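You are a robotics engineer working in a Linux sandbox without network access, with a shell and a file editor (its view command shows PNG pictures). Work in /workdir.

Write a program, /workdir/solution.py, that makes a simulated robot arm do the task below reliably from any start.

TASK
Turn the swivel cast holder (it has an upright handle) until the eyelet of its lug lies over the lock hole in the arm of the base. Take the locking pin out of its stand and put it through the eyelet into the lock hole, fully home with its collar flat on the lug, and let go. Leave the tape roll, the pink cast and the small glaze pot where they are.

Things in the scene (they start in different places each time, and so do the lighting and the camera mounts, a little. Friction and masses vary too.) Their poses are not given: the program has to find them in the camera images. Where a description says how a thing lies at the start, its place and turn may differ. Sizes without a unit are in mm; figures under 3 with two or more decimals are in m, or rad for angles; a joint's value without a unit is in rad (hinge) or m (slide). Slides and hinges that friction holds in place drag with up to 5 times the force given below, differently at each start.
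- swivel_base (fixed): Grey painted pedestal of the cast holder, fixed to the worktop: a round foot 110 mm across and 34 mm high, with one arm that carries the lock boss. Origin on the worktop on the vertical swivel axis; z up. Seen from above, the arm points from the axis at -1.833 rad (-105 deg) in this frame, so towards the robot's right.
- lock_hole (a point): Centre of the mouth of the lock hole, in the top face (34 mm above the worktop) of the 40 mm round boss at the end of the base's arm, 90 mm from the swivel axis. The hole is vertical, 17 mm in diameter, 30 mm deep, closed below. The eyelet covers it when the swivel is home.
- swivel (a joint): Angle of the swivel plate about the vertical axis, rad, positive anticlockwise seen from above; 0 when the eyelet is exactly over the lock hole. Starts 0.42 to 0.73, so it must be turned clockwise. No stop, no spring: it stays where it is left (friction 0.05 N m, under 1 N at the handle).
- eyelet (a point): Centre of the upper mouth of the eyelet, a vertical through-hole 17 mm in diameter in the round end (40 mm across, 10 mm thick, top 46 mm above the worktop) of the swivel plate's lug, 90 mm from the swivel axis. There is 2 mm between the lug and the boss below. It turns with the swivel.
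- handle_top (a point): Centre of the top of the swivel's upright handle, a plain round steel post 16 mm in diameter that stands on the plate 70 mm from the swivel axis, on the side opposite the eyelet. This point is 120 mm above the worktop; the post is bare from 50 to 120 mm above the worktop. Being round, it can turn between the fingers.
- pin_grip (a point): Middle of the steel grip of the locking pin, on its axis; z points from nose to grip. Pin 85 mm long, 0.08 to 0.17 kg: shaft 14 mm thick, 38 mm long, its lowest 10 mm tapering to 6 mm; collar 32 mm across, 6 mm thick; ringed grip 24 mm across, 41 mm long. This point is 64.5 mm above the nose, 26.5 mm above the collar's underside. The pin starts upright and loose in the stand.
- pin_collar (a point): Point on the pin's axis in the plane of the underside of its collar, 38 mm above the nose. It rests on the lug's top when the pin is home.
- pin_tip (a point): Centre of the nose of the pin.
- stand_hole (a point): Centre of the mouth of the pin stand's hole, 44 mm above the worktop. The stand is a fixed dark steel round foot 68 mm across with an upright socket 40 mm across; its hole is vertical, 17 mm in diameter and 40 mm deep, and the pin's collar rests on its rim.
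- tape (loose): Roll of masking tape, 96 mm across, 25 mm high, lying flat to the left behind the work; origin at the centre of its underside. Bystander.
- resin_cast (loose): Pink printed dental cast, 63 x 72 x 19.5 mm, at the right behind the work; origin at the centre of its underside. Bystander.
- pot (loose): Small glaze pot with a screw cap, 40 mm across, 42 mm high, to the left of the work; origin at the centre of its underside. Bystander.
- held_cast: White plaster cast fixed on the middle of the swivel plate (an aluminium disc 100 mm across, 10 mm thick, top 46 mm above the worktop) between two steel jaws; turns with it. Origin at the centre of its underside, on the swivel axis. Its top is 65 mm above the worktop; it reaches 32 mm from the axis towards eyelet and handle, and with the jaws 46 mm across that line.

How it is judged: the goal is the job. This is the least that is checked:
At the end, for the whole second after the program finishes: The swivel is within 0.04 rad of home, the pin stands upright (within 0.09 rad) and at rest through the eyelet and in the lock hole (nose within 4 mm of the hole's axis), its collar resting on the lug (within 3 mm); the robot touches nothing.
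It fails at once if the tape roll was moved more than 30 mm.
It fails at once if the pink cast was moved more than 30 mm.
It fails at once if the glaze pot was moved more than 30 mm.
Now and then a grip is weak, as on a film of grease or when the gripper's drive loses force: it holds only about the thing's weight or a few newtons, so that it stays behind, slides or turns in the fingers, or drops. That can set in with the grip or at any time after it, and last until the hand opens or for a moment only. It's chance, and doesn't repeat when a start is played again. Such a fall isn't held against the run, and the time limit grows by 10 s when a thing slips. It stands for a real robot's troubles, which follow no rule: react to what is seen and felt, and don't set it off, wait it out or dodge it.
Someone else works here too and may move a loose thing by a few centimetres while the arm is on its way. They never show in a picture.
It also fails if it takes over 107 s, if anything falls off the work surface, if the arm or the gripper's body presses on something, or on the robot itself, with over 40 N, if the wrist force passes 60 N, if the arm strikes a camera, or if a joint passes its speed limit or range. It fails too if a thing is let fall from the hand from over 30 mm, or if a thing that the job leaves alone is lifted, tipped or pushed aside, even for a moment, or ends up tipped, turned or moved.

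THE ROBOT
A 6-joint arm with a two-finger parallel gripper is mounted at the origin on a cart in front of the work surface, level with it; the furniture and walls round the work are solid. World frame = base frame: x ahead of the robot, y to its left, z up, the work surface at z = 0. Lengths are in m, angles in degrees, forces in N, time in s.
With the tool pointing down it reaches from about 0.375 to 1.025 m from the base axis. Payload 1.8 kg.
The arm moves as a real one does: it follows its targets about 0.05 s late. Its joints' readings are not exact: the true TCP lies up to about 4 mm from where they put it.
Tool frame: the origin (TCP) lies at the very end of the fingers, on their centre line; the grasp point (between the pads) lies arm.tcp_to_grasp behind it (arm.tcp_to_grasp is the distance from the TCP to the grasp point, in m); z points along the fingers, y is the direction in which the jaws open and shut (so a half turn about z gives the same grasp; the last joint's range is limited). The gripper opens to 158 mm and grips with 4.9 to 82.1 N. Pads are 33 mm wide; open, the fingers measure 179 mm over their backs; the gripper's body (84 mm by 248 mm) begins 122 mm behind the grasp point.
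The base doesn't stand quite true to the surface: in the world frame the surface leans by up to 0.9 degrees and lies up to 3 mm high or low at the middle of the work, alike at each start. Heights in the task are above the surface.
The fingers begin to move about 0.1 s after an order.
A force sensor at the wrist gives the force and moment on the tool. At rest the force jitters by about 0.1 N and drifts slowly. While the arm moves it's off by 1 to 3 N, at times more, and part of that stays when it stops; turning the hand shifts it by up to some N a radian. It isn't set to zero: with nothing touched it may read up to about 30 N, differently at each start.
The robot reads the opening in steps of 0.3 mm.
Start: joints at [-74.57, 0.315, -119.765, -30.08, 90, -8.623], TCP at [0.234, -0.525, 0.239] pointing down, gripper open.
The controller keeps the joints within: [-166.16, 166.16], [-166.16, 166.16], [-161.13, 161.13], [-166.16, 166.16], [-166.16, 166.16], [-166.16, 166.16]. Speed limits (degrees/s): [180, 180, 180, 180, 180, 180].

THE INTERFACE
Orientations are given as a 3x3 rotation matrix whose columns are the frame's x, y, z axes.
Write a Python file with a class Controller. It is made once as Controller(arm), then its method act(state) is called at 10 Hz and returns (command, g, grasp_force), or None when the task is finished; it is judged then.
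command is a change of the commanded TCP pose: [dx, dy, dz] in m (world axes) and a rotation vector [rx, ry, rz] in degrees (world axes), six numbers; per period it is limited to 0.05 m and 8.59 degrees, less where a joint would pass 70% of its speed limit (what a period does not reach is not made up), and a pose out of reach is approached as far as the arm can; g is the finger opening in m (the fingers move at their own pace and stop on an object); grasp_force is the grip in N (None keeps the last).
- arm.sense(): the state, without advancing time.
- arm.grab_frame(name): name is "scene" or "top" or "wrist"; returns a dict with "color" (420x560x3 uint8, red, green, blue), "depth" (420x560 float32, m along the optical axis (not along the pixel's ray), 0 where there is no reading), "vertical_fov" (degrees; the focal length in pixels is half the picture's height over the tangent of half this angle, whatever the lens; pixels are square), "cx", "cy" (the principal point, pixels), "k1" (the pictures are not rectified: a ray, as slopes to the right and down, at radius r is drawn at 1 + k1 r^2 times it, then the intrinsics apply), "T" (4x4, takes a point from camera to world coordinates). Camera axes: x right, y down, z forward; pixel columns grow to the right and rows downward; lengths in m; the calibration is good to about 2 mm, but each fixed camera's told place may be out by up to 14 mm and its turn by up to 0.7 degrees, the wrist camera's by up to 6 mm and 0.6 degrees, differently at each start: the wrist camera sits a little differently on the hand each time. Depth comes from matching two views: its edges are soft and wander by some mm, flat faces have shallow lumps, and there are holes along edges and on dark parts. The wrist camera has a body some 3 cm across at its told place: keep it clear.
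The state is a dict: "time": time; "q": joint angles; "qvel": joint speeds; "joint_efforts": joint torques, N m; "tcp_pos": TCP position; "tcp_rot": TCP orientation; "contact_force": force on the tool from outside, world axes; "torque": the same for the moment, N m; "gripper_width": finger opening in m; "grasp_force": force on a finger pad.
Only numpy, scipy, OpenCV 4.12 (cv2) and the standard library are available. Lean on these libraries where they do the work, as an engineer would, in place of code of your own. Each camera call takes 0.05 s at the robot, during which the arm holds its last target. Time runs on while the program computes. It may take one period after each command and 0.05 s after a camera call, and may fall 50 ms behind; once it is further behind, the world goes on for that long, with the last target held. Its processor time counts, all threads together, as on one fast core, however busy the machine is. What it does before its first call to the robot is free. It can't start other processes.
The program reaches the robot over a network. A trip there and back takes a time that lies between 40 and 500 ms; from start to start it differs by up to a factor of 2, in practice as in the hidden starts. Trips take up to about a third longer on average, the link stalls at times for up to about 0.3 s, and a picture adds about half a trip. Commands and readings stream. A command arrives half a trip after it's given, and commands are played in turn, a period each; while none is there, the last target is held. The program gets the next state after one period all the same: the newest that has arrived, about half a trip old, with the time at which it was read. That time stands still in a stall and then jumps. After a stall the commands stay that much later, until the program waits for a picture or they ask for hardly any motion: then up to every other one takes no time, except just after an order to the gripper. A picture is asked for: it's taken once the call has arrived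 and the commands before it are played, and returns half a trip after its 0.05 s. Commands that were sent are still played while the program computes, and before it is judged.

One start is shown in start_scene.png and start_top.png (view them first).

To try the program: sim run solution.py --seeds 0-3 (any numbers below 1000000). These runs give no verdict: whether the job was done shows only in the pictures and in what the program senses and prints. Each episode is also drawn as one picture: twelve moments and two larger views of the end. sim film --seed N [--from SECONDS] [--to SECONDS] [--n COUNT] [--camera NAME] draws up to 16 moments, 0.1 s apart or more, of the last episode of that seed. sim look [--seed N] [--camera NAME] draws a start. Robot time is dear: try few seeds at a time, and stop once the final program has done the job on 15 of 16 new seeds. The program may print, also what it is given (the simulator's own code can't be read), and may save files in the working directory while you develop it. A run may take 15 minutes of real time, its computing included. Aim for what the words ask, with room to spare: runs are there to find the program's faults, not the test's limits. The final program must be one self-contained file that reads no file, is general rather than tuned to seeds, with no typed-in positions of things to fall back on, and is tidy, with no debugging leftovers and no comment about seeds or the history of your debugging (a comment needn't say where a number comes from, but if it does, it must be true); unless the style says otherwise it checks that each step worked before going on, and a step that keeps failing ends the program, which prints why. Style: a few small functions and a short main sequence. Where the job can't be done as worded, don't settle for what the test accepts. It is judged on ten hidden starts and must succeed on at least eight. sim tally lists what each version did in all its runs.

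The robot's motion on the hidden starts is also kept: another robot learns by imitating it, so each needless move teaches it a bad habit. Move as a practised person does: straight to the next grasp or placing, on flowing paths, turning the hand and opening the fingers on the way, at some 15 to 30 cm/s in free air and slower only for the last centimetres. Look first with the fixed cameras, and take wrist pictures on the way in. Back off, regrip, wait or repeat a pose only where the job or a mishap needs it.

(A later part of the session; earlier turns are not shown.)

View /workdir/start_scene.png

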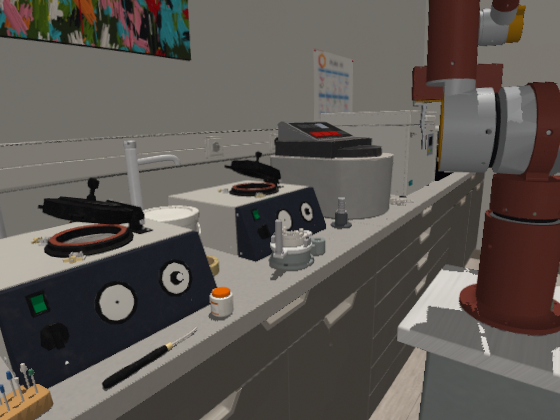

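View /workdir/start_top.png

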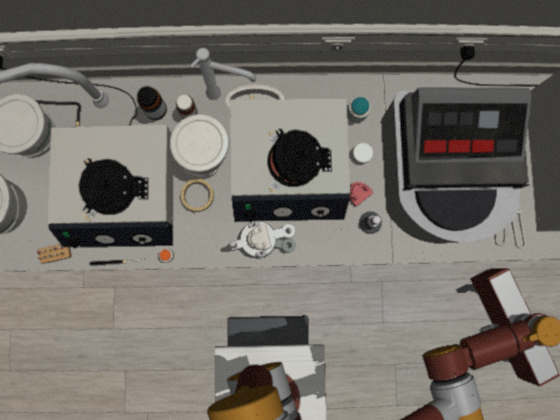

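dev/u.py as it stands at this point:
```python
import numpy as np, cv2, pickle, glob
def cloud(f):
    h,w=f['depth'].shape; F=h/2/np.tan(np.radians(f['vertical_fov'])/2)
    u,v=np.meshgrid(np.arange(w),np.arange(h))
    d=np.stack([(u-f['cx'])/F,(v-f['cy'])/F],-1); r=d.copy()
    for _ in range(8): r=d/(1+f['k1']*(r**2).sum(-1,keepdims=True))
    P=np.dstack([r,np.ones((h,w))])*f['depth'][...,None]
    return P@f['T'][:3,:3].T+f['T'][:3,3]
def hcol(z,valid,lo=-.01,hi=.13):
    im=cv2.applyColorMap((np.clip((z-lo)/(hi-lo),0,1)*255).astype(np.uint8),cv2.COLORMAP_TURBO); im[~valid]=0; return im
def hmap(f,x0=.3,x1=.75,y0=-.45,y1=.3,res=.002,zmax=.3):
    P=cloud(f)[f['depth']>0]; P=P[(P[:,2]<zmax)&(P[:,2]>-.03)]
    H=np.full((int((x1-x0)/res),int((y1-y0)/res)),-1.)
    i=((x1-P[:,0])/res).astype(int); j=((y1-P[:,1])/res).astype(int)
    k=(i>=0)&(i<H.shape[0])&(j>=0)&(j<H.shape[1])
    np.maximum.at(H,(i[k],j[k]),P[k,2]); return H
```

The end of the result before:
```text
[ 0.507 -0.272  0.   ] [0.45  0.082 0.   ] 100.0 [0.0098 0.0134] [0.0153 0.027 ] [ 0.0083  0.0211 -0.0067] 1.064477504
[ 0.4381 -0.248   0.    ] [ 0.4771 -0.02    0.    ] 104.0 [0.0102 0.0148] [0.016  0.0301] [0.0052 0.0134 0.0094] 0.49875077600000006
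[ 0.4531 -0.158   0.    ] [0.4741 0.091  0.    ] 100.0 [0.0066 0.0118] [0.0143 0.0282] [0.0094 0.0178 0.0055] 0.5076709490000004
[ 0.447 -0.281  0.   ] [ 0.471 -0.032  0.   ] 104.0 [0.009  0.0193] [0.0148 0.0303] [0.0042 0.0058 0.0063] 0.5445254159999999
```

```bash
cd /workdir/dev; cat co.py > cap2.py; cat >> cap2.py <<'E'

import pickle,time
from scipy.spatial.transform import Rotation as Rot
def down(yaw): return np.column_stack([unit(yaw),unit(yaw-np.pi/2),[0,0,-1]])
class Controller:
    def __init__(s,arm):
        s.arm=arm; s.job=s.main(); s.g=.158; s.log=[]; s.fr=[]
    def act(s,st):
        s.st=st; s.log.append((st,getattr(s,'p',None))); return next(s.job,None)
    def move(s,p,R,v=.22):
        p0,R0=s.p.copy(),s.R.copy(); rv=Rot.from_matrix(R@R0.T).as_rotvec(degrees=True)
        n=int(max(np.linalg.norm(p-p0)/v*15,np.linalg.norm(rv)/5,4)); t=np.linspace(0,1,n+1); u=t*t*(3-2*t)
        for du in np.diff(u):
            s.p=s.p+(p-p0)*du
            yield np.r_[(p-p0)*du,rv*du],s.g,20
        s.R=R
    def snap(s,tag):
        t=s.st['time'];f=s.arm.grab_frame('wrist'); st=s.arm.sense(); s.fr.append((tag,f,st,s.p.copy(),s.R.copy()))
        print(tag,t,st['time'],((st['tcp_pos']-s.p)*1e3).round(1),Rot.from_matrix(st['tcp_rot']@s.R.T).as_rotvec(degrees=True).round(2),st['q'].round(0),st['contact_force'].round(1))
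    def main(s):
        top=s.arm.grab_frame('top'); c=coarse(top); s.p=s.st['tcp_pos'].copy(); s.R=s.st['tcp_rot'].copy()
        Z=np.array([0,0,1.]); h=c['ax']+.07*unit(c['hd']); R=down(np.radians(-66)); s.g=.06
        yield from s.move(np.array([.40,-.2,.24]),R)
        yield from s.move(c['ax']+.2*Z,R); s.snap('mid')
        yield from s.move(h+.16*Z,R); s.snap('handle')
        yield np.zeros(6),s.g,20
        yield np.zeros(6),s.g,20
        s.snap('handle2')
        e=c['ax']+.09*unit(np.radians(-105))
        yield from s.move(e+.15*Z,R); s.snap('eye')
        yield from s.move(c['pin']+.14*Z,R); s.snap('pin')
        pickle.dump(dict(top=top,fr=s.fr,log=s.log,c=c),open('/workdir/dev/w_%d.pkl'%(time.time()*1000%1e8),'wb'))
E
cd ..; sim run dev/cap2.py --seeds 4-6; ls pics
```

```text
seed 4: ran (11.42 s, 0.83 s of it while the program computed)
  peaks (forces smoothed over 0.04 s; joint_speed as a share of its limit): {'wrist_N': 8.44, 'joint_speed': 0.18}
  printed:
    mid 4.825 5.3917 [-0.3 -2.   0.9] [-0.43 -0.01  0.02] [ -12.  -12. -137.  -35.   90.   54.] [-6.5  0.  -1.9]
    handle 5.8833 6.3083 [ 1.6 -2.   2.2] [-0.38 -0.21  0.01] [  -4.  -11. -142.  -42.   90.   62.] [-5.4 -2.5 -1.3]
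    handle2 6.5083 6.8917 [ 0.9 -1.6  1.7] [-0.37 -0.15  0.05] [  -4.  -11. -143.  -42.   90.   62.] [-6.1 -0.2 -1.7]
    eye 7.8333 8.3 [-0.7 -1.8  0.8] [-0.38  0.01 -0.01] [ -24.   -8. -142.  -45.   90.   42.] [-6.1  0.7 -1.7]
    pin 9.6167 10.0083 [ 1.3 -2.9  1.9] [-0.49 -0.26 -0.02] [ -40.    9. -127.  -47.   90.   26.] [-6.6 -0.3 -1.5]
seed 5: ran (13.61 s, 0.72 s of it while the program computed)
  peaks (forces smoothed over 0.04 s; joint_speed as a share of its limit): {'wrist_N': 7.05, 'joint_speed': 0.19}
  printed:
    mid 5.625 6.2083 [-0.1 -2.2  1.1] [-0.43 -0.04 -0.  ] [   1.  -10. -135.  -35.   90.   67.] [ 1.2 -7.  -1.3]
    handle 6.7 7.3917 [ 1.6 -1.5  2.1] [-0.38 -0.17  0.04] [   9.   -6. -138.  -43.   90.   75.] [ 1.2 -6.6 -1.3]
    handle2 7.5667 8.1 [ 0.2 -1.9  0.8] [-0.41 -0.02  0.03] [   9.   -6. -139.  -43.   90.   75.] [ 1.3 -6.2 -1.3]
    eye 9.15 9.8667 [ 0.6 -2.8  2. ] [-0.45 -0.16 -0.06] [ -11.   -9. -143.  -44.   90.   55.] [ 1.6 -6.7 -1.2]
    pin 11.4833 12.125 [-0.1 -2.   0.9] [-0.35 -0.03 -0.02] [ -38.    0. -137.  -47.   90.   28.] [ 1.6 -6.3 -1.2]
seed 6: ran (11.17 s, 0.8 s of it while the program computed)
  peaks (forces smoothed over 0.04 s; joint_speed as a share of its limit): {'wrist_N': 5.42, 'joint_speed': 0.18}
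  printed:
    mid 4.6417 5.175 [-0.6 -1.8  0.8] [-0.39  0.03  0.01] [ -16.  -10. -135.  -35.   90.   50.] [-2.9  6.2  0.8]
    handle 5.7167 6.2667 [ 1.3 -1.8  2. ] [-0.4  -0.18  0.04] [  -8.   -8. -140.  -43.   90.   58.] [-3.4  7.8  1.3]
    handle2 6.4667 6.95 [ 0.6 -1.9  1.3] [-0.41 -0.1   0.03] [  -8.   -8. -140.  -43.   90.   58.] [-3.   7.3  0.8]
    eye 7.9667 8.5667 [-0.3 -2.   1.2] [-0.39 -0.04 -0.03] [ -27.   -5. -140.  -45.   90.   39.] [-2.9  7.2  0.9]
    pin 9.1583 9.725 [ 0.5 -2.6  0.9] [-0.32 -0.08 -0.06] [ -37.    1. -136.  -47.   90.   29.] [-2.9  7.2  0.6]
seed 4 drawn, picture: /workdir/pics/film_7_4.png
seed 5 drawn, picture: /workdir/pics/film_7_5.png
seed 6 drawn, picture: /workdir/pics/film_7_6.png
3 run
film_7_4.png
film_7_5.png
film_7_6.png
```

```bash
cd /workdir/dev; cat > v4.py <<'E'
from u import *
for n,p in enumerate(sorted(glob.glob('w_*.pkl'))):
    d=pickle.load(open(p,'rb'));r=[]
    for tag,f,st,_,_ in d['fr']:
        if tag=='handle2':continue
        P=cloud(f); r.append(np.vstack([f['color'][...,::-1],hcol(P[...,2],f['depth']>0)]))
    cv2.imwrite('w%d.png'%n,np.hstack(r))
d=pickle.load(open(sorted(glob.glob('w_*.pkl'))[0],'rb'))
for st,p in d['log']: print(round(st['time'],2),(st['tcp_pos']*1e3).round(1),None if p is None else (p*1e3).round(1),st['contact_force'].round(1),round(st['gripper_width']*1e3,1))
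E
python3 v4.py
```

View /workdir/dev/w0.png

View /workdir/pics/film_7_4.png

```text
0.0 [ 233.9 -522.9  237. ] None [-2.8  7.1  0.8] 157.9
1.26 [ 233.9 -523.   237.2] [ 234.8 -521.3  237.1] [-2.7  7.   0.8] 157.9
1.35 [ 233.9 -523.   237.2] [ 237.2 -516.6  237.1] [-2.8  7.1  0.9] 157.9
1.47 [ 233.9 -523.   237.2] [ 241.1 -509.1  237.2] [-3.   7.   0.9] 157.9
1.57 [ 233.8 -522.9  237.4] [ 246.2 -499.   237.3] [-2.8  6.7  0.6] 157.9
1.65 [ 234.2 -523.1  239.3] [ 252.5 -486.7  237.4] [-4.   5.8  0.7] 145.8
1.77 [ 238.5 -516.9  240.9] [ 259.9 -472.5  237.5] [-3.6  6.8  1. ] 110.8
1.87 [ 242.1 -508.9  239.5] [ 268.1 -456.5  237.7] [-3.2  5.7  0.7] 83.4
1.96 [ 247.5 -499.   239.2] [ 277.  -439.2  237.8] [-2.9  6.6  0.2] 64.0
2.07 [ 254.8 -484.9  239.4] [ 286.5 -420.8  238. ] [-3.8  6.1  0.5] 60.5
2.17 [ 263.  -470.1  239.7] [ 296.4 -401.5  238.2] [-2.6  6.7  0.3] 60.0
2.26 [ 271.  -456.3  240.3] [ 306.6 -381.6  238.3] [-2.5  7.6  0.7] 60.0
2.38 [ 281.6 -437.2  241. ] [ 317.  -361.5  238.5] [-3.2  7.5  0.3] 60.0
2.44 [ 287.7 -424.8  241.1] [ 327.3 -341.3  238.7] [-3.7  6.3  0.8] 60.0
2.57 [ 300.3 -400.4  241.4] [ 337.5 -321.5  238.9] [-2.5  6.9  1.6] 60.0
2.66 [ 309.8 -382.1  241.7] [ 347.5 -302.2  239.1] [-2.9  7.3  2.1] 60.0
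2.74 [ 318.5 -365.2  241.9] [ 356.9 -283.7  239.2] [-2.4  7.4  0.1] 60.0
2.83 [ 327.3 -348.3  242.2] [ 365.9 -266.4  239.4] [-2.7  6.2  2.2] 60.0
2.98 [ 342.6 -318.4  242.5] [ 374.  -250.5  239.5] [-4.1  6.7  0.4] 60.0
3.07 [ 351.7 -300.8  242.7] [ 381.4 -236.2  239.7] [-2.9  7.6  1.3] 60.0
3.17 [ 361.9 -280.9  243. ] [ 387.7 -223.9  239.8] [-2.7  8.5  1.5] 60.0
3.27 [ 370.6 -263.9  243.2] [ 392.9 -213.9  239.9] [-3.3  6.5  0.9] 60.0
3.37 [ 378.  -249.5  243.3] [ 396.7 -206.4  239.9] [-3.3  8.2  1.3] 60.0
3.44 [ 383.5 -238.9  243.4] [ 399.2 -201.6  240. ] [-1.4  9.5  1.6] 60.0
3.54 [ 387.8 -229.3  243. ] [ 400. -200.  240.] [-3.5  4.9 -0.2] 60.0
3.64 [ 392.9 -218.1  242.3] [ 401.7 -196.4  239.1] [-3.9  6.4  0.7] 60.0
3.76 [ 397.6 -208.6  242.1] [ 406.5 -186.7  236.5] [-2.7  6.6  1. ] 60.0
3.86 [ 399.8 -203.8  241.9] [ 413.5 -172.1  232.7] [-2.7  7.5  0.4] 60.0
3.98 [ 400.6 -202.   241.9] [ 422.2 -154.   228. ] [-3.3  6.3  0.7] 60.0
4.05 [ 401.8 -199.1  241.6] [ 432.  -133.9  222.7] [-3.1  6.7  1.3] 60.0
4.17 [ 405.7 -187.3  238.4] [ 442.  -113.1  217.3] [-3.5  7.5  0.4] 60.0
4.27 [ 413.  -172.9  234.6] [451.8 -93.  212. ] [-3.   7.1  1.8] 60.0
4.34 [ 419.7 -159.4  231.1] [460.5 -74.9 207.3] [-1.9  8.2  0.9] 60.0
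4.44 [ 429.2 -139.5  225.9] [467.6 -60.3 203.5] [-3.2  8.4  1.2] 60.0
4.58 [ 442.4 -111.9  218.6] [472.3 -50.5 200.9] [-3.3  6.6  1.3] 60.0
4.64 [448.8 -98.4 214.9] [474. -47. 200.] [-2.3  7.2  1.2] 60.0
5.32 [474.  -48.7 201.2] [472.3 -39.9 195.8] [-2.7  6.9  0.7] 60.0
5.43 [474.2 -48.8 201.5] [468.1 -23.1 185.9] [-2.9  7.   0.8] 60.0
5.5 [474.3 -48.7 201.6] [463.   -3.  174.1] [-2.9  7.3  1. ] 60.0
5.6 [475.1 -48.8 201.8] [458.8  13.9 164.2] [-3.7  4.5  0.7] 60.0
5.72 [476.1 -41.2 199.4] [457.1  20.9 160. ] [-2.4  2.1  3.9] 60.0
6.38 [458.7  18.9 162.3] [457.1  20.9 160. ] [-3.   7.5  1.5] 60.0
6.47 [458.3  18.7 161.8] [457.1  20.9 160. ] [-3.   6.4  0.3] 60.0
7.05 [457.6  19.  161.3] [456.9  16.6 159.7] [-3.   7.3  0.7] 60.0
7.17 [457.6  19.  161.3] [456.4   4.8 159. ] [-2.9  7.   0.8] 60.0
7.23 [457.6  19.  161.3] [455.7 -12.5 157.8] [-3.   7.1  0.8] 60.0
7.36 [457.7  18.9 161.3] [454.8 -33.6 156.5] [-2.8  8.8  1.3] 60.0
7.47 [456.7  12.6 160.3] [453.9 -56.5 155. ] [-2.5  9.   1.1] 60.0
7.55 [455.6   1.1 159. ] [453.  -79.4 153.5] [-3.2  8.6 -0.1] 60.0
7.64 [455.2 -15.9 158.6] [ 452.1 -100.5  152.2] [-1.8  7.9 -0.6] 60.0
7.76 [455.  -38.6 159.1] [ 451.4 -117.8  151. ] [-2.4  4.3  1.1] 60.0
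7.85 [453.8 -57.5 157.8] [ 450.9 -129.6  150.3] [-3.4  4.1  1.6] 60.0
7.97 [450.6 -82.7 154.1] [ 450.7 -133.9  150. ] [-3.5  5.2  0.8] 60.0
8.65 [ 450.7 -136.1  151.3] [ 450.4 -140.8  149.3] [-3.   7.   1.1] 60.0
8.73 [ 450.9 -135.9  151.4] [ 449.8 -158.   147.4] [-2.8  7.5  1. ] 60.0
8.82 [ 450.9 -136.1  151.4] [ 448.9 -180.5  145. ] [-3.   7.1  0.8] 60.0
8.96 [ 451.  -136.2  151.4] [ 448.  -202.9  142.6] [-3.2  7.4  0.9] 60.0
9.07 [ 451.1 -142.4  150.8] [ 447.3 -220.1  140.7] [-3.   7.7  1.1] 60.0
9.16 [ 450.6 -157.5  149.3] [ 447. -227.  140.] [-3.2  6.6  1.6] 60.0
```

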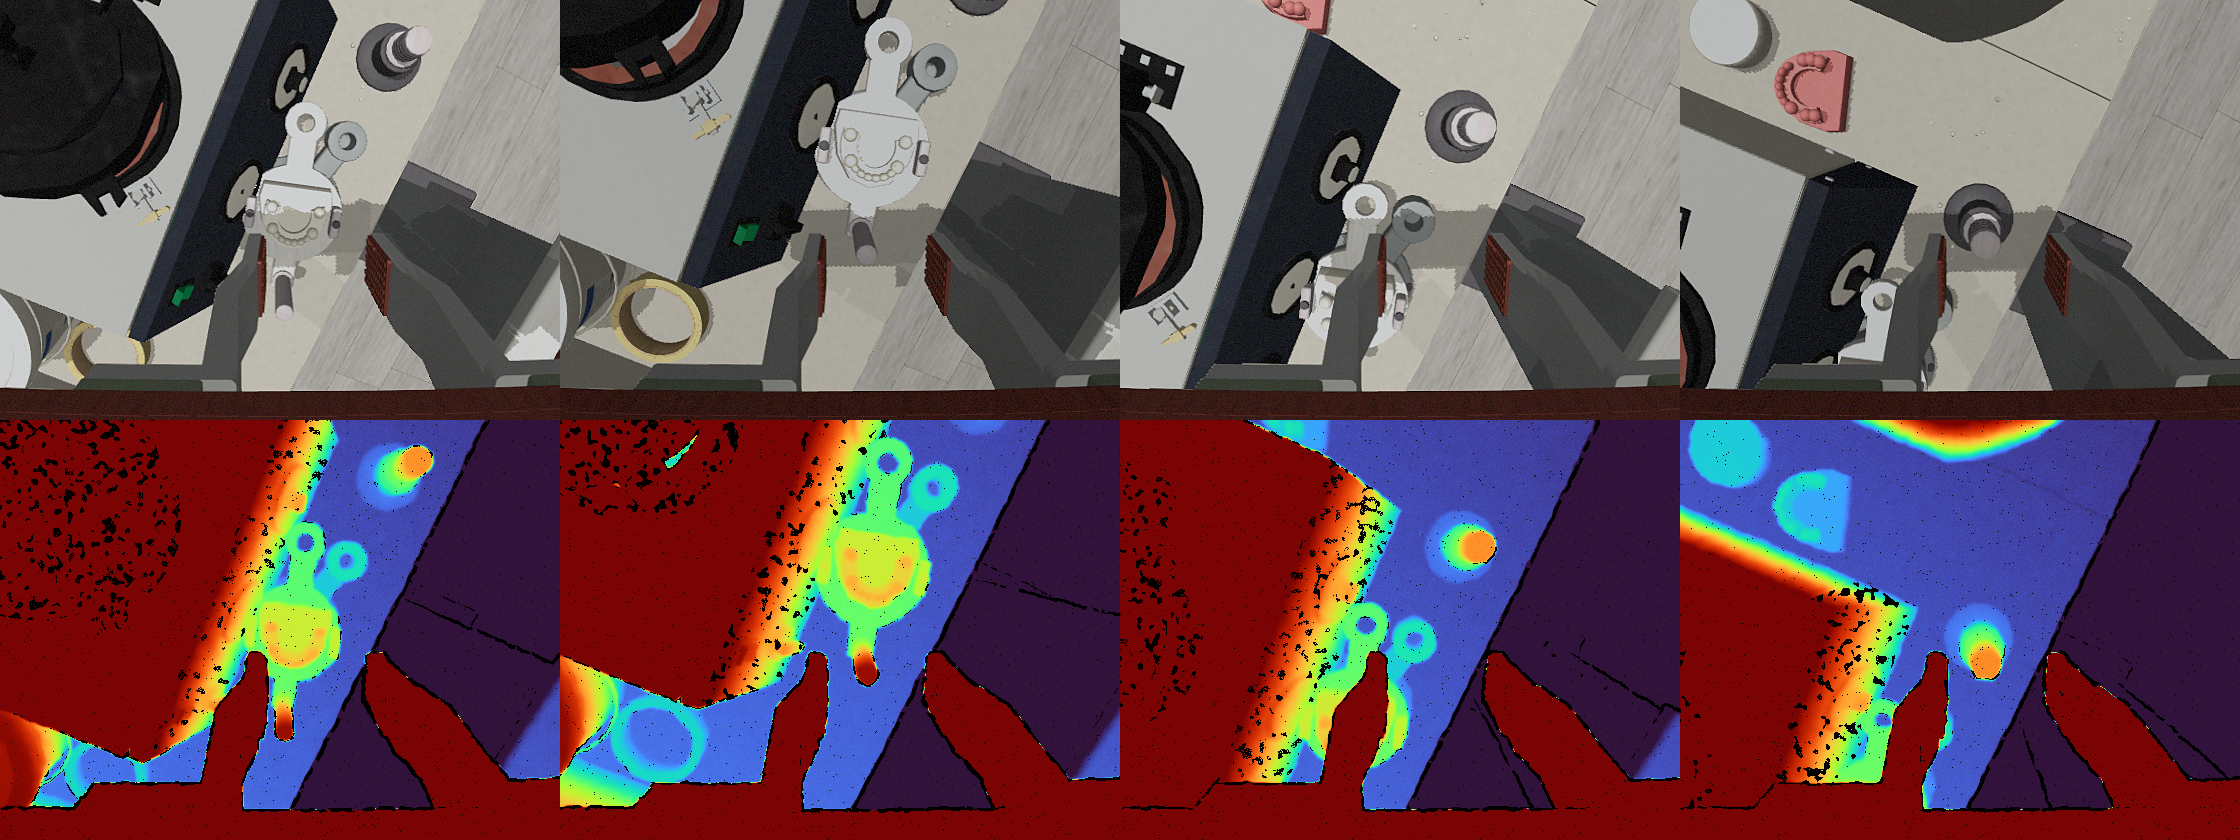

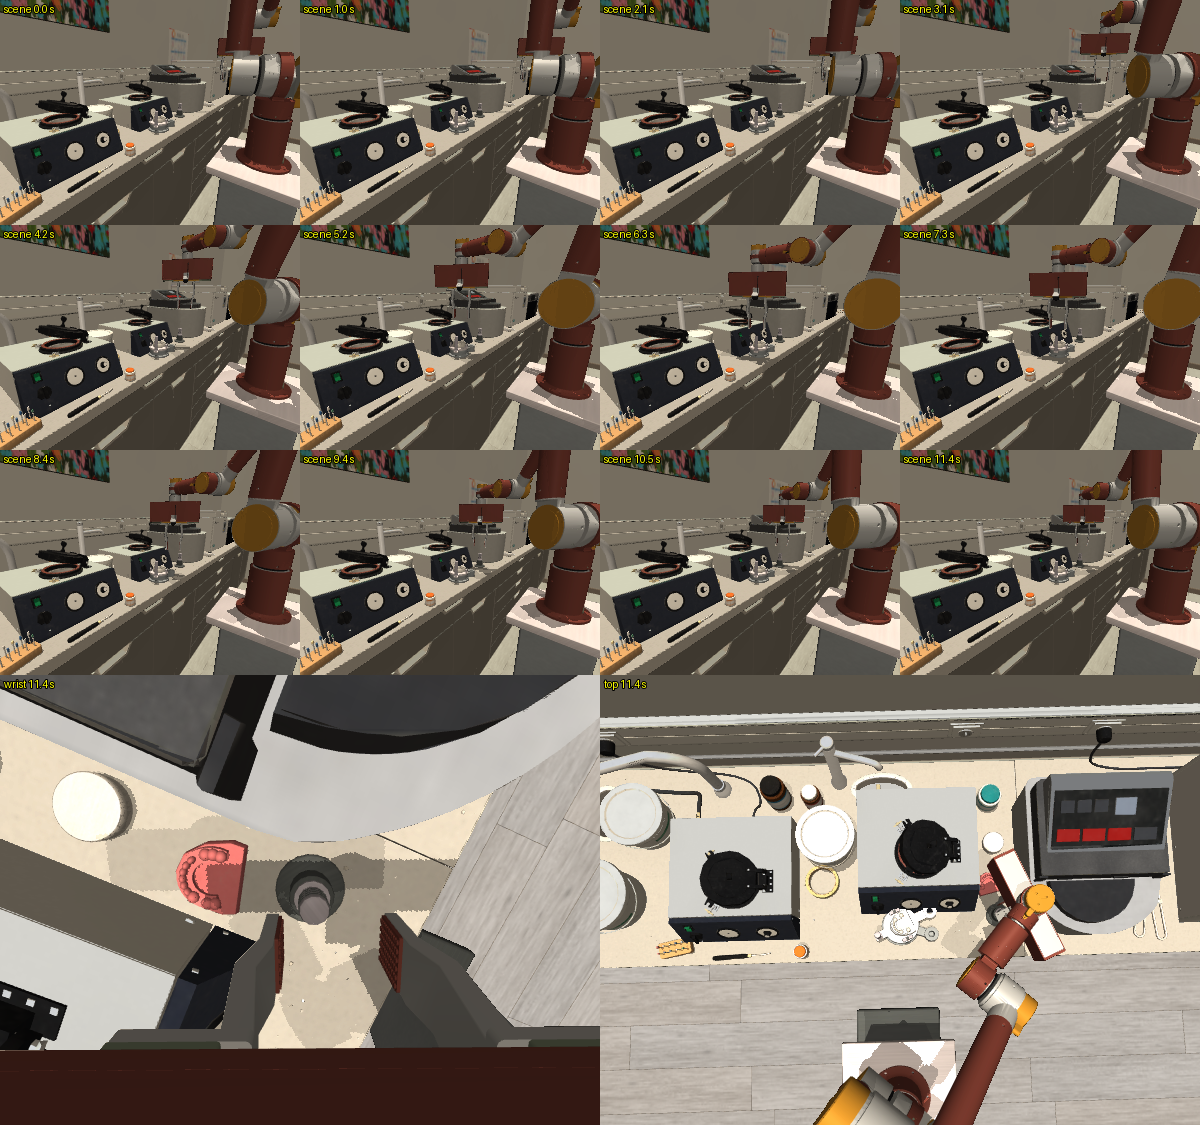

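```bash
cd /workdir/dev; cat > v5.py <<'E'
from u import *
rows=[]
for n,p in enumerate(sorted(glob.glob('w_*.pkl'))):
    d=pickle.load(open(p,'rb'));r=[]
    for tag,f,st,_,_ in d['fr']:
        if tag=='handle': a,b,c,e=0,280,230,430
        elif tag=='pin': a,b,c,e=140,280,250,350
        else: continue
        P=cloud(f); im=np.hstack([f['color'][a:b,c:e,::-1],hcol(P[...,2],f['depth']>0)[a:b,c:e]])
        r.append(cv2.resize(im,(im.shape[1]*644//im.shape[0],644),interpolation=cv2.INTER_NEAREST))
    rows.append(np.hstack(r))
cv2.imwrite('a.png',np.vstack(rows))
E
python3 v5.py
```

View /workdir/dev/a.png

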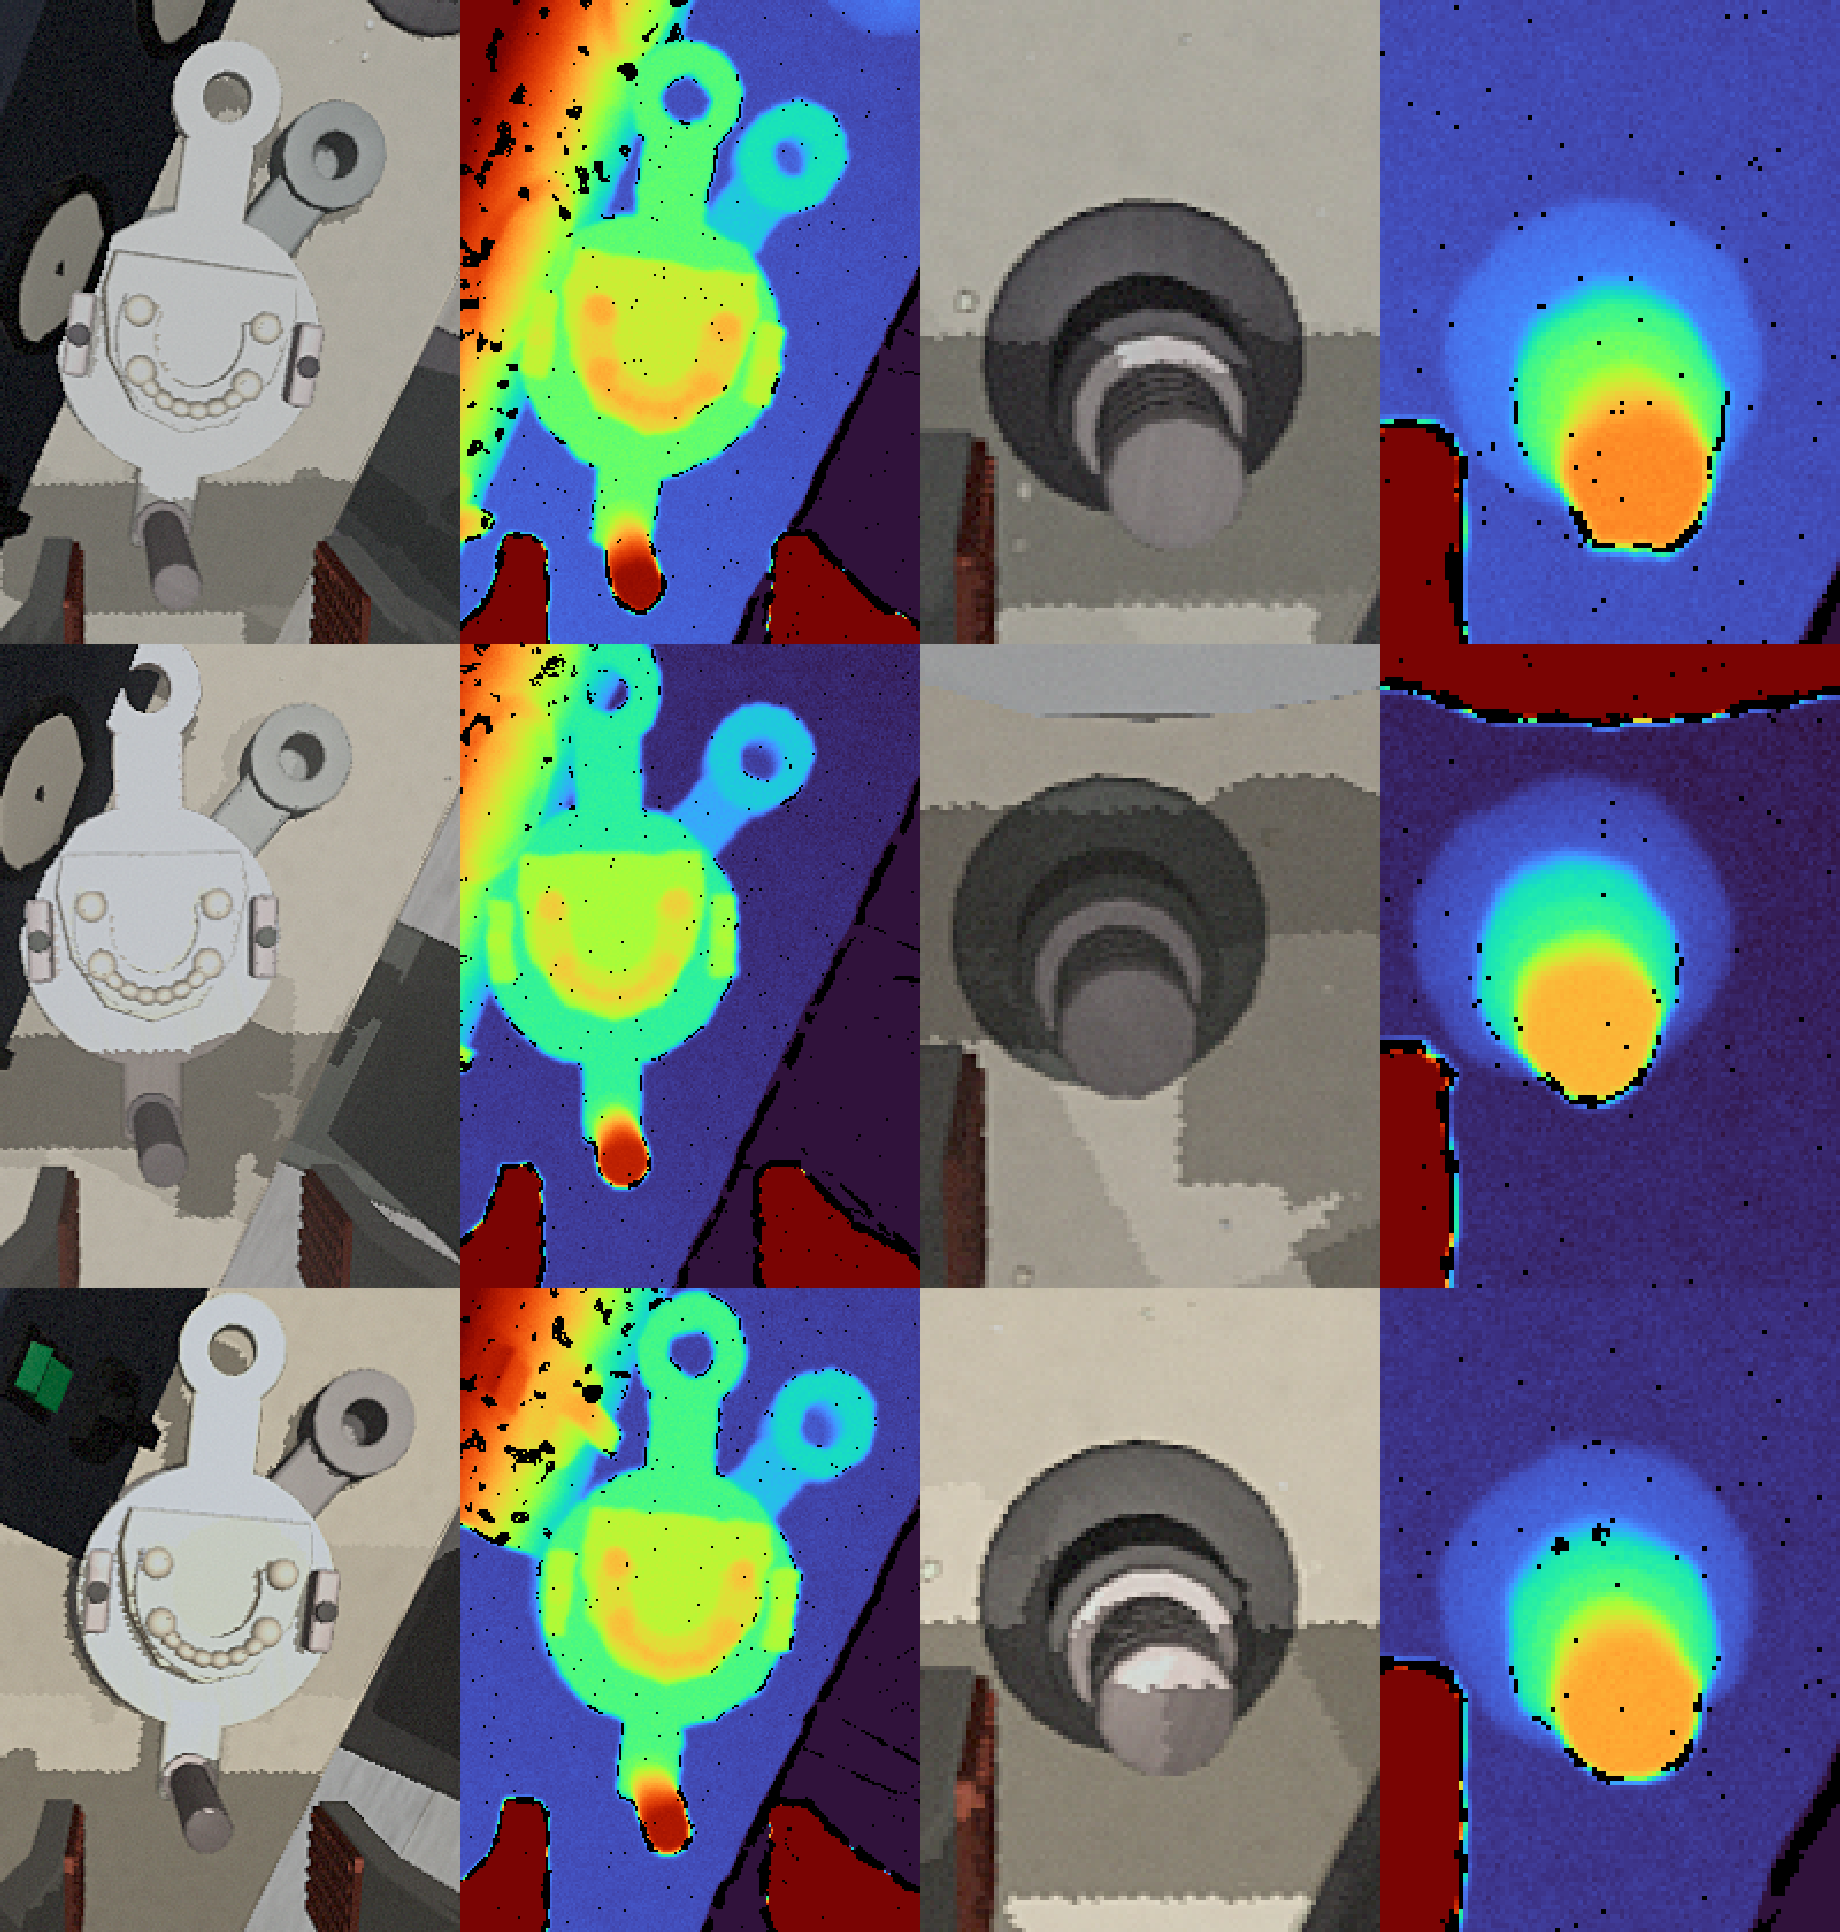

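```bash
cd /workdir/dev; cat > v6.py <<'E'
from u import *
np.set_printoptions(precision=2,suppress=True)
def an(f,st):
    f=dict(f);E=np.eye(4);E[:3,:3]=st['tcp_rot'];E[:3,3]=st['tcp_pos']
    f['T']=np.linalg.inv(E)@f['T'];P=cloud(f);ok=f['depth']>0;w=st['gripper_width']/2
    C=f['color'].astype(float);red=(C[...,0]>1.5*C[...,1]+3)
    o=f['T'][:3,3];g=dict(f);g['depth']=np.ones_like(f['depth']);D=cloud(g)-o
    out=[]
    for s in(-1,1):
        near=ok&(np.abs(P[...,1]-s*w)<.009)&(np.abs(P[...,0])<.025)&(P[...,2]>-.06)&(P[...,2]<.01)
        pad=near&(np.abs(P[...,0])<.008)&(P[...,2]>-.038)&(P[...,2]<-.012)
        y=np.median(P[pad][:,1])
        fr=ok&(s*(P[...,1]-y)>.004)&(s*(P[...,1]-y)<.012)&(P[...,0]>.007)&(P[...,0]<.03)&(P[...,2]>-.045)&(P[...,2]<-.015)
        x=np.median(P[fr][:,0])
        Q=o+D*((y-o[1])/D[...,1])[...,None]
        k=red&(np.abs(Q[...,0])<.03)&(Q[...,2]>-.06)&(Q[...,2]<.012)
        kk=k&(Q[...,2]>-.035)&(Q[...,2]<-.012)
        out.append(np.r_[y-s*w,x,np.percentile(Q[kk][:,0],[1,99]),np.percentile(Q[k][:,2],[1,99]),np.percentile(P[near&red][:,2],[5,50]),fr.sum()/1e3]*1e3)
    print(*out)
for p in sorted(glob.glob('cap_*.pkl')):
    d=pickle.load(open(p,'rb'));an(d['wrist'],d['st'])
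for p in sorted(glob.glob('w_*.pkl')):
    d=pickle.load(open(p,'rb'));print()
    for tag,f,st,_,_ in d['fr'][1:4]: an(f,st)
E
python3 v6.py
```

```text
[ -4.14  14.19 -15.81  15.58 -53.05  -3.93 -47.15 -33.56 153.  ] [ -3.68  14.97 -15.4   15.32 -50.85  -4.6  -47.09 -41.66 124.  ]
[  1.23  13.16 -16.9   14.82 -53.27  -5.88 -48.14 -34.98 143.  ] [  2.04  14.07 -16.54  14.   -50.28  -3.46 -46.38 -31.35 124.  ]
[  1.13  12.78 -16.81  14.64 -51.82  -2.35 -45.1  -31.93 161.  ] [  1.51  12.44 -17.75  12.67 -49.19  -3.55 -45.37 -31.12 120.  ]
[ -0.51  16.35 -13.52  17.82 -53.14  -5.28 -48.16 -33.96 139.  ] [  0.83  16.91 -13.33  17.04 -50.94  -4.14 -47.03 -31.85 121.  ]

[  3.21  17.19  -6.54  19.19 -58.36 -23.94 -50.74 -46.   176.  ] [  3.12  17.27 -11.52  19.16 -57.81  -8.52 -49.31 -36.76 152.  ]
[  1.93  16.36  -9.35  20.81 -59.64 -20.07 -50.68 -46.35 194.  ] [  1.94  16.26 -12.48  18.13 -58.3   -8.72 -49.54 -36.88 164.  ]
[  2.76  13.69 -12.3   18.3  -59.58 -17.88 -49.85 -45.71 178.  ] [  2.78  13.91 -15.49  15.75 -57.21  -7.82 -48.76 -35.69 164.  ]

[  0.82  19.76  -7.08  27.48 -57.36  -8.27 -44.47 -41.91 177.  ] [  0.94  20.49  -7.94  21.99 -51.1   -1.01 -42.75 -35.81 145.  ]
[  0.16  17.89  -7.36  26.   -57.91 -10.8  -44.24 -40.78 182.  ] [  0.01  18.32  -9.85  20.03 -50.52  -0.13 -41.62 -33.92 150.  ]
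[  1.1   16.09 -10.07  23.62 -58.19  -4.17 -43.04 -39.63 176.  ] [  1.14  16.28 -12.38  17.93 -48.78   0.4  -40.66 -32.79 152.  ]

[  2.21  24.39  -0.31  28.96 -59.68 -16.38 -47.23 -42.51 150.  ] [  2.04  23.78  -4.42  26.01 -54.    -4.95 -45.5  -33.41 143.  ]
[  1.47  21.25  -7.65  28.26 -59.64  -7.23 -46.02 -41.1  160.  ] [  1.59  21.11  -7.71  22.79 -52.29  -3.15 -43.72 -31.38 142.  ]
[  1.3   19.68  -4.02  25.6  -59.45  -0.96 -46.32 -40.85 169.  ] [  0.97  19.17  -9.23  21.23 -52.31  -3.38 -43.47 -31.77 143.  ]
```

```bash
cd /workdir; cat > solution.py <<'E'
"""Turn the swivel cast holder home by its handle and lock it with the pin."""
from functools import lru_cache
from itertools import product
from types import SimpleNamespace

import cv2
import numpy as np
from scipy import interpolate, ndimage, optimize
from scipy.spatial.transform import Rotation

cv2.setNumThreads(1)

UP = np.array([0.0, 0.0, 1.0])
PERIOD = 0.1
TRIES = 4

# The holder (m, rad). A face is given by the radii of its outer and inner edge.
HANDLE_ARM, HANDLE_TOP, HANDLE_FACE = 0.070, 0.120, (0.008,)
LUG_ARM, LUG_TOP, BOSS_TOP, RING_FACE = 0.090, 0.046, 0.034, (0.020, 0.0085)
MEAN_START_ANGLE = 0.575
HOME_TOLERANCE = 0.014

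# The pin, in heights above the underside of its collar; its outline as (radius, height).
PIN_NOSE, PIN_GRIP, PIN_TOP, PIN_FACE = -0.038, 0.0265, 0.047, (0.012,)
PIN_PARTS = ((0.006, PIN_NOSE, 0.0), (0.016, 0.0, 0.006), (0.012, 0.006, PIN_TOP))
STAND_TOP = 0.044
CARRY_GAP = 0.022

# The hand, in the tool frame. Boxes are (centre, half size): body, wrist, camera.
FINGER_SIDE, PAD_ROOT = 0.0147, -0.046
HAND_BOXES = (((0, 0, -0.185), (0.042, 0.124, 0.052)),
              ((0, 0, -0.350), (0.055, 0.055, 0.120)),
              ((0.084, -0.020, -0.229), (0.020, 0.020, 0.020)))
WIDE, OPEN = 0.100, 0.050


class Mishap(Exception):
    """A step did not work."""


def unit(angle):
    return np.array([np.cos(angle), np.sin(angle), 0.0])


def bearing(vector):
    return np.arctan2(vector[1], vector[0])


def swung(point, axis, angle):
    """The point turned about the vertical through axis."""
    return axis + Rotation.from_rotvec(angle * UP).apply(point - axis)


def hand(yaw, lean=0.0):
    """The hand pointing down with its camera towards yaw, then leant about the jaws' axis."""
    return Rotation.from_euler("ZXY", [yaw, np.pi, lean])


# ---------------------------------------------------------------- seeing

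@lru_cache
def pixel_rays(focal, cx, cy, k1, shape):
    matrix = np.array([[focal, 0, cx], [0, focal, cy], [0, 0, 1]])
    pixels = np.indices(shape, np.float32)[::-1].reshape(2, -1).T.copy()
    slopes = cv2.undistortPoints(pixels, matrix, np.array([k1, 0, 0, 0])).reshape(*shape, 2)
    return np.dstack([slopes, np.ones(shape, np.float32)])


class View:
    """One picture, with the place of each pixel as seen from the given camera pose."""

    def __init__(self, frame, pose):
        depth = np.where(frame["depth"] > 0, frame["depth"], np.nan)
        self.focal = len(depth) / 2 / np.tan(np.radians(frame["vertical_fov"]) / 2)
        self.centre, self.k1, self.pose = (frame["cx"], frame["cy"]), frame["k1"], pose
        self.color = frame["color"].astype(np.float32)
        rays = pixel_rays(self.focal, *self.centre, self.k1, depth.shape)
        self.xyz = cv2.transform(rays * depth[..., None], pose[:3])
        self.points = self.xyz[::2, ::2][frame["depth"][::2, ::2] > 0]

    def sample(self, image, places):
        """The image's values at a grid of places; NaN outside the picture."""
        local = (places - self.pose[:3, 3]) @ self.pose[:3, :3]
        slopes = local[..., :2] / local[..., 2:]
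        pixels = self.focal * slopes * (1 + self.k1 * (slopes ** 2).sum(-1, keepdims=True)) + self.centre
        return cv2.remap(image, pixels.astype(np.float32), None, cv2.INTER_LINEAR, borderValue=[np.nan] * 3)

    def on_worktop(self, place, height):
        """The point at a height above the worktop as this picture shows it round place."""
        near = self.points[(np.abs(self.points - place * [1, 1, 0]) < [0.15, 0.15, 0.016]).all(1)]
        if len(near) < 100:
            raise Mishap("the worktop is not in view")
        return np.array([place[0], place[1], np.median(near[:, 2]) + height])


def grid(reach, cell):
    """A level square of points about the origin."""
    n = round(reach / cell)
    return np.dstack([*np.mgrid[-n:n + 1, -n:n + 1] * cell, np.zeros((2 * n + 1,) * 2)])


def find_face(view, guess, radii, reach, name):
    """Centre of a level round face: placed by the depth, then refined on its edges in the colour."""
    rim, cell = radii[0] + 0.005, 0.001
    radius = np.linalg.norm(grid(rim, cell), axis=2)
    face = (radius < radii[0]) & (radius > sum(radii[1:]) - 1e-9)
    around = ~face & (radius < rim)
    places = guess + grid(rim + reach, cell)
    rise = view.sample(view.xyz, places)[..., 2] - guess[2]
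    level = (np.abs(rise) < 0.005).astype(np.float32)
    lower = (rise < -0.005).astype(np.float32)
    kernel = (face / face.sum() - around / around.sum()).astype(np.float32)
    score = cv2.matchTemplate(level - lower, kernel / 2, cv2.TM_CCORR)
    i, j = np.unravel_index(score.argmax(), score.shape)
    if score[i, j] < 0.4:
        raise Mishap(f"cannot see the {name}")
    window = np.s_[i:i + len(face), j:j + len(face)]
    centre = places[window].mean((0, 1)) + UP * np.median(rise[window][face & (level[window] > 0)])

    shifts = grid(0.003, 0.0002).reshape(-1, 1, 3)
    outward = np.array([unit(a) for a in np.linspace(0, 2 * np.pi, 60, endpoint=False)])
    contrast = 0
    for r in radii:
        inner, outer = (view.sample(view.color, centre + shifts + (r + d) * outward) for d in (-5e-4, 5e-4))
        contrast += np.sqrt(np.nan_to_num(np.linalg.norm(outer - inner, axis=2))).sum(1)
    return centre + shifts[contrast.argmax(), 0]


def camera_offset(view, width):
    """How far the wrist camera sits from its told place, from the fingers in a view in the tool frame."""
    x, y, z = view.xyz.transpose(2, 0, 1)
    red = view.color[..., 0] > 1.5 * view.color[..., 1] + 3
    errors = []
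    for side in (-1, 1):
        out = side * y - width / 2
        finger = (np.abs(out) < 0.02) & (np.abs(x) < 0.03) & (np.abs(z + 0.03) < 0.035)
        middle = finger & (np.abs(z + 0.027) < 0.012)
        pad = np.median(out[middle & (np.abs(x) < 0.007)])
        flank = middle & (x > 0.005) & (np.abs(out - pad - 0.008) < 0.004)
        errors.append([np.median(x[flank]) - FINGER_SIDE, side * pad, np.percentile(z[finger & red], 5) - PAD_ROOT])
    return -np.mean(errors, 0)


def fit_held_pin(view, guess):
    """The pin between the pads as (x, z of its collar, lean) in the tool frame, fitted to the depth."""
    points = view.tool.inv().apply(view.points - view.tcp)
    points = points[(np.abs(points[:, 1]) < 0.009) & (np.abs(points - [0, 0, -0.01]) < 0.07).all(1)]

    def distances(pose):
        offset = points - [pose[0], 0, pose[1]]
        along = offset @ [np.sin(pose[2]), 0, -np.cos(pose[2])]
        radial = np.sqrt(np.maximum((offset ** 2).sum(1) - along ** 2, 0))
        gaps = [np.array([radial - r, np.maximum(low - along, along - high)]) for r, low, high in PIN_PARTS]
        return np.min([np.linalg.norm(np.maximum(g, 0), axis=0) + np.minimum(g.max(0), 0) for g in gaps], 0)

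    return points, distances


def height_map(points, cell):
    """Highest point in each cell, gaps filled from the nearest; and the place of the first cell."""
    corner = points.min(0) * [1, 1, 0]
    index = np.rint((points - corner)[:, :2] / cell).astype(int)
    heights = np.full(index.max(0) + 1, -np.inf, np.float32)
    np.maximum.at(heights, tuple(index.T), points[:, 2].astype(np.float32))
    nearest = ndimage.distance_transform_edt(np.isinf(heights), return_distances=False, return_indices=True)
    return SimpleNamespace(heights=heights[tuple(nearest)], corner=corner, cell=cell)


def match(chart, discs):
    """Misfit and place of the best match to a free-standing pile of discs (centre, radius, height)."""
    margin = 0.008
    places = grid(max(np.linalg.norm(c) + r for c, r, _ in discs) + margin, chart.cell)
    shape, mask = np.zeros((2, *places.shape[:2]), np.float32)
    for centre, radius, height in discs:
        distance = np.linalg.norm(places - centre, axis=2)
        shape[distance < radius] = height
        mask[distance < radius + margin] = 1
    padded = np.pad(chart.heights, len(shape) // 2, "edge")
    misfit = cv2.matchTemplate(padded, cv2.GaussianBlur(shape, (0, 0), 1.2), cv2.TM_SQDIFF, mask=mask)
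    best = np.unravel_index(misfit.argmin(), misfit.shape)
    return np.sqrt(abs(misfit[best]) / mask.sum()), chart.corner + chart.cell * np.array([*best, 0])


def levelled(points):
    """The points in front of the robot, with their heights measured from the worktop."""
    points = points[(np.abs(points - [0.56, 0, 0.18]) < [0.24, 0.5, 0.22]).all(1)]
    terms = np.column_stack([points[:, :2], np.ones(len(points))])
    plane = np.median(points[np.abs(points[:, 2]) < 0.035, 2]) * UP
    for band in (0.015, 0.008, 0.005):
        flat = np.abs(points[:, 2] - terms @ plane) < band
        plane = np.linalg.lstsq(terms[flat], points[flat, 2], rcond=None)[0]
    return points - np.outer(terms @ plane, UP)


def survey(frame):
    """Rough places of the holder, the stand and the obstacles, from the top camera."""
    view = View(frame, frame["T"])
    points = levelled(view.xyz[frame["depth"] > 0])
    chart = height_map(points, 0.003)
    holder_misfit, axis = match(chart, [(0, 0.055, BOSS_TOP), (0, 0.05, LUG_TOP), (0, 0.032, 0.062)])
    pin_misfit, stand = match(chart, [(0, 0.034, 0.006), (0, 0.02, STAND_TOP), (0, 0.012, 0.085)])
    if holder_misfit > 0.026 or pin_misfit > 0.016:
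        raise Mishap("the top camera does not show the holder and the pin in its stand")
    ways = np.array([unit(a) for a in np.radians(np.arange(0, 360, 2))])
    on, beyond = (ndimage.map_coordinates(chart.heights, (axis + r * ways - chart.corner).T[:2] / chart.cell, order=1)
                  for r in (HANDLE_ARM, HANDLE_ARM + 0.025))
    way = ways[np.argmax(on - beyond)]
    return SimpleNamespace(axis=axis, handle=axis + HANDLE_ARM * way, eyelet=axis - LUG_ARM * way, hole=None,
                           stand=stand, obstacles=points[points[:, 2] > 0.05][::5])
E
cd dev; cat > t2.py <<'E'
import sys;sys.path.insert(0,'..')
from solution import *
import pickle,glob,time
np.set_printoptions(precision=1,suppress=True,linewidth=200)
d=pickle.load(open(sorted(glob.glob('cap_*.pkl'))[0],'rb'));st=d['st']
E=np.eye(4);E[:3,:3]=st['tcp_rot'];E[:3,3]=st['tcp_pos'];M=np.linalg.inv(E)@d['wrist']['T']
for p in sorted(glob.glob('cap_*.pkl')):
    d=pickle.load(open(p,'rb'));t=time.process_time();s=survey(d['top']);t1=time.process_time()
    print(camera_offset(View(d['wrist'],M),.158)*1e3,t1-t,time.process_time()-t1,len(s.obstacles))
for p in sorted(glob.glob('w_*.pkl')):
    d=pickle.load(open(p,'rb'));s=survey(d['top']);print(s.handle*1e3,s.eyelet*1e3,s.stand*1e3)
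    off=camera_offset(View(d['fr'][0][1],M),.06);print('off',off*1e3)
    for tag,f,st,_,_ in d['fr']:
        t=time.process_time()
        T=f['T'].copy();T[:3,3]+=(T@np.linalg.inv(M))[:3,:3]@off
        v=View(f,T);out=[]
        for g,h,r,re in((s.handle,HANDLE_TOP,HANDLE_FACE,.035),(s.eyelet,LUG_TOP,RING_FACE,.035),(swung(s.eyelet,s.axis,-.575),BOSS_TOP,RING_FACE,.035),(s.stand,.091,PIN_FACE,.035)):
            try: out.append(find_face(v,v.on_worktop(g,h),r,re,'')*1e3)
            except Mishap: out.append('-')
        print(tag,*out,round(v.on_worktop(s.axis,0)[2]*1e3,1),round(time.process_time()-t,2), *[np.round(np.linalg.norm((out[0]-out[1])[:2]),1)] if not any(isinstance(o,str) for o in out[:2]) else '')
E
python3 t2.py
```

```text
[0.1 3.9 1.1] 0.37669833499999994 0.09635925700000003 7464
[ 1.  -1.6  1.3] 0.20974075000000036 0.01764593399999992 7147
[ 2.  -1.3 -0.8] 0.14188233199999978 0.01345047300000024 6871
[-2.  -0.2  1.6] 0.11080107499999992 0.016900313000000278 6993
[456.4  20.9   0. ] [ 495.1 -134.3    0. ] [ 449.4 -227.     0. ]
off [-1.5 -2.3  4.3]
mid [454.   32.1 120.7] [ 499.5 -120.3   44. ] [ 453.3 -121.3   31.5] [ 445.8 -219.    87.3] -2.0 0.14 159.1
handle [454.6  32.5 120.8] [ 499.9 -121.1   44. ] [ 453.5 -122.3   31.8] - -1.4 0.1 160.2
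handle2 [454.8  32.5 120.7] [ 499.9 -121.1   44. ] [ 453.5 -122.3   31.7] - -1.4 0.1 160.1
eye - [ 499.3 -119.9   45. ] [ 452.7 -120.5   32.5] [ 446.2 -218.8   87.8] -1.2 0.07
pin - - - [ 445.  -216.6   88.6] -1.1 0.03
[434.8  53.9   0. ] [494.8 -94.4   0. ] [ 488.1 -293.     0. ]
off [-3.5 -0.3 -3.2]
mid [442.   49.5 120.6] [510.6 -93.6  44.5] [447.6 -98.4  32.1] - -1.2 0.08 158.7
handle [442.8  49.3 120.6] [511.4 -94.   44.5] [448.2 -99.4  31.8] - -0.5 0.09 158.9
handle2 [442.8  49.3 120.6] - [448.2 -99.2  31.8] - -0.4 0.07
eye - [510.6 -93.2  45.1] [447.  -98.   32.5] - -1.0 0.07
pin - - - [ 499.1 -293.6   87.7] -0.9 0.03
[446.3 158.3   0. ] [490.4   4.5   0. ] [ 441.6 -233.     0. ]
off [-6.4 -1.7 -0.9]
mid [438.1 156.5 121.8] [491.4   6.9  46.2] [433.7   6.1  33.9] - 1.7 0.08 158.8
handle [438.3 156.5 121.9] [491.    6.7  46.4] [433.9   5.9  34.1] - 2.0 0.08 158.8
handle2 [438.5 156.9 122. ] [491.2   6.5  46.4] [433.9   5.9  34.2] - 2.0 0.09 159.4
eye - [491.4   7.7  46.3] [434.1   6.7  34. ] - 0.9 0.08
Traceback (most recent call last):
  File "/workdir/dev/t2.py", line 20, in <module>
    print(tag,*out,round(v.on_worktop(s.axis,0)[2]*1e3,1),round(time.process_time()-t,2), *[np.round(np.linalg.norm((out[0]-out[1])[:2]),1)] if not any(isinstance(o,str) for o in out[:2]) else '')
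                         ~~~~~~~~~~~~^^^^^^^^^^
  File "/workdir/dev/../solution.py", line 92, in on_worktop
    raise Mishap("the worktop is not in view")
solution.Mishap: the worktop is not in view
```

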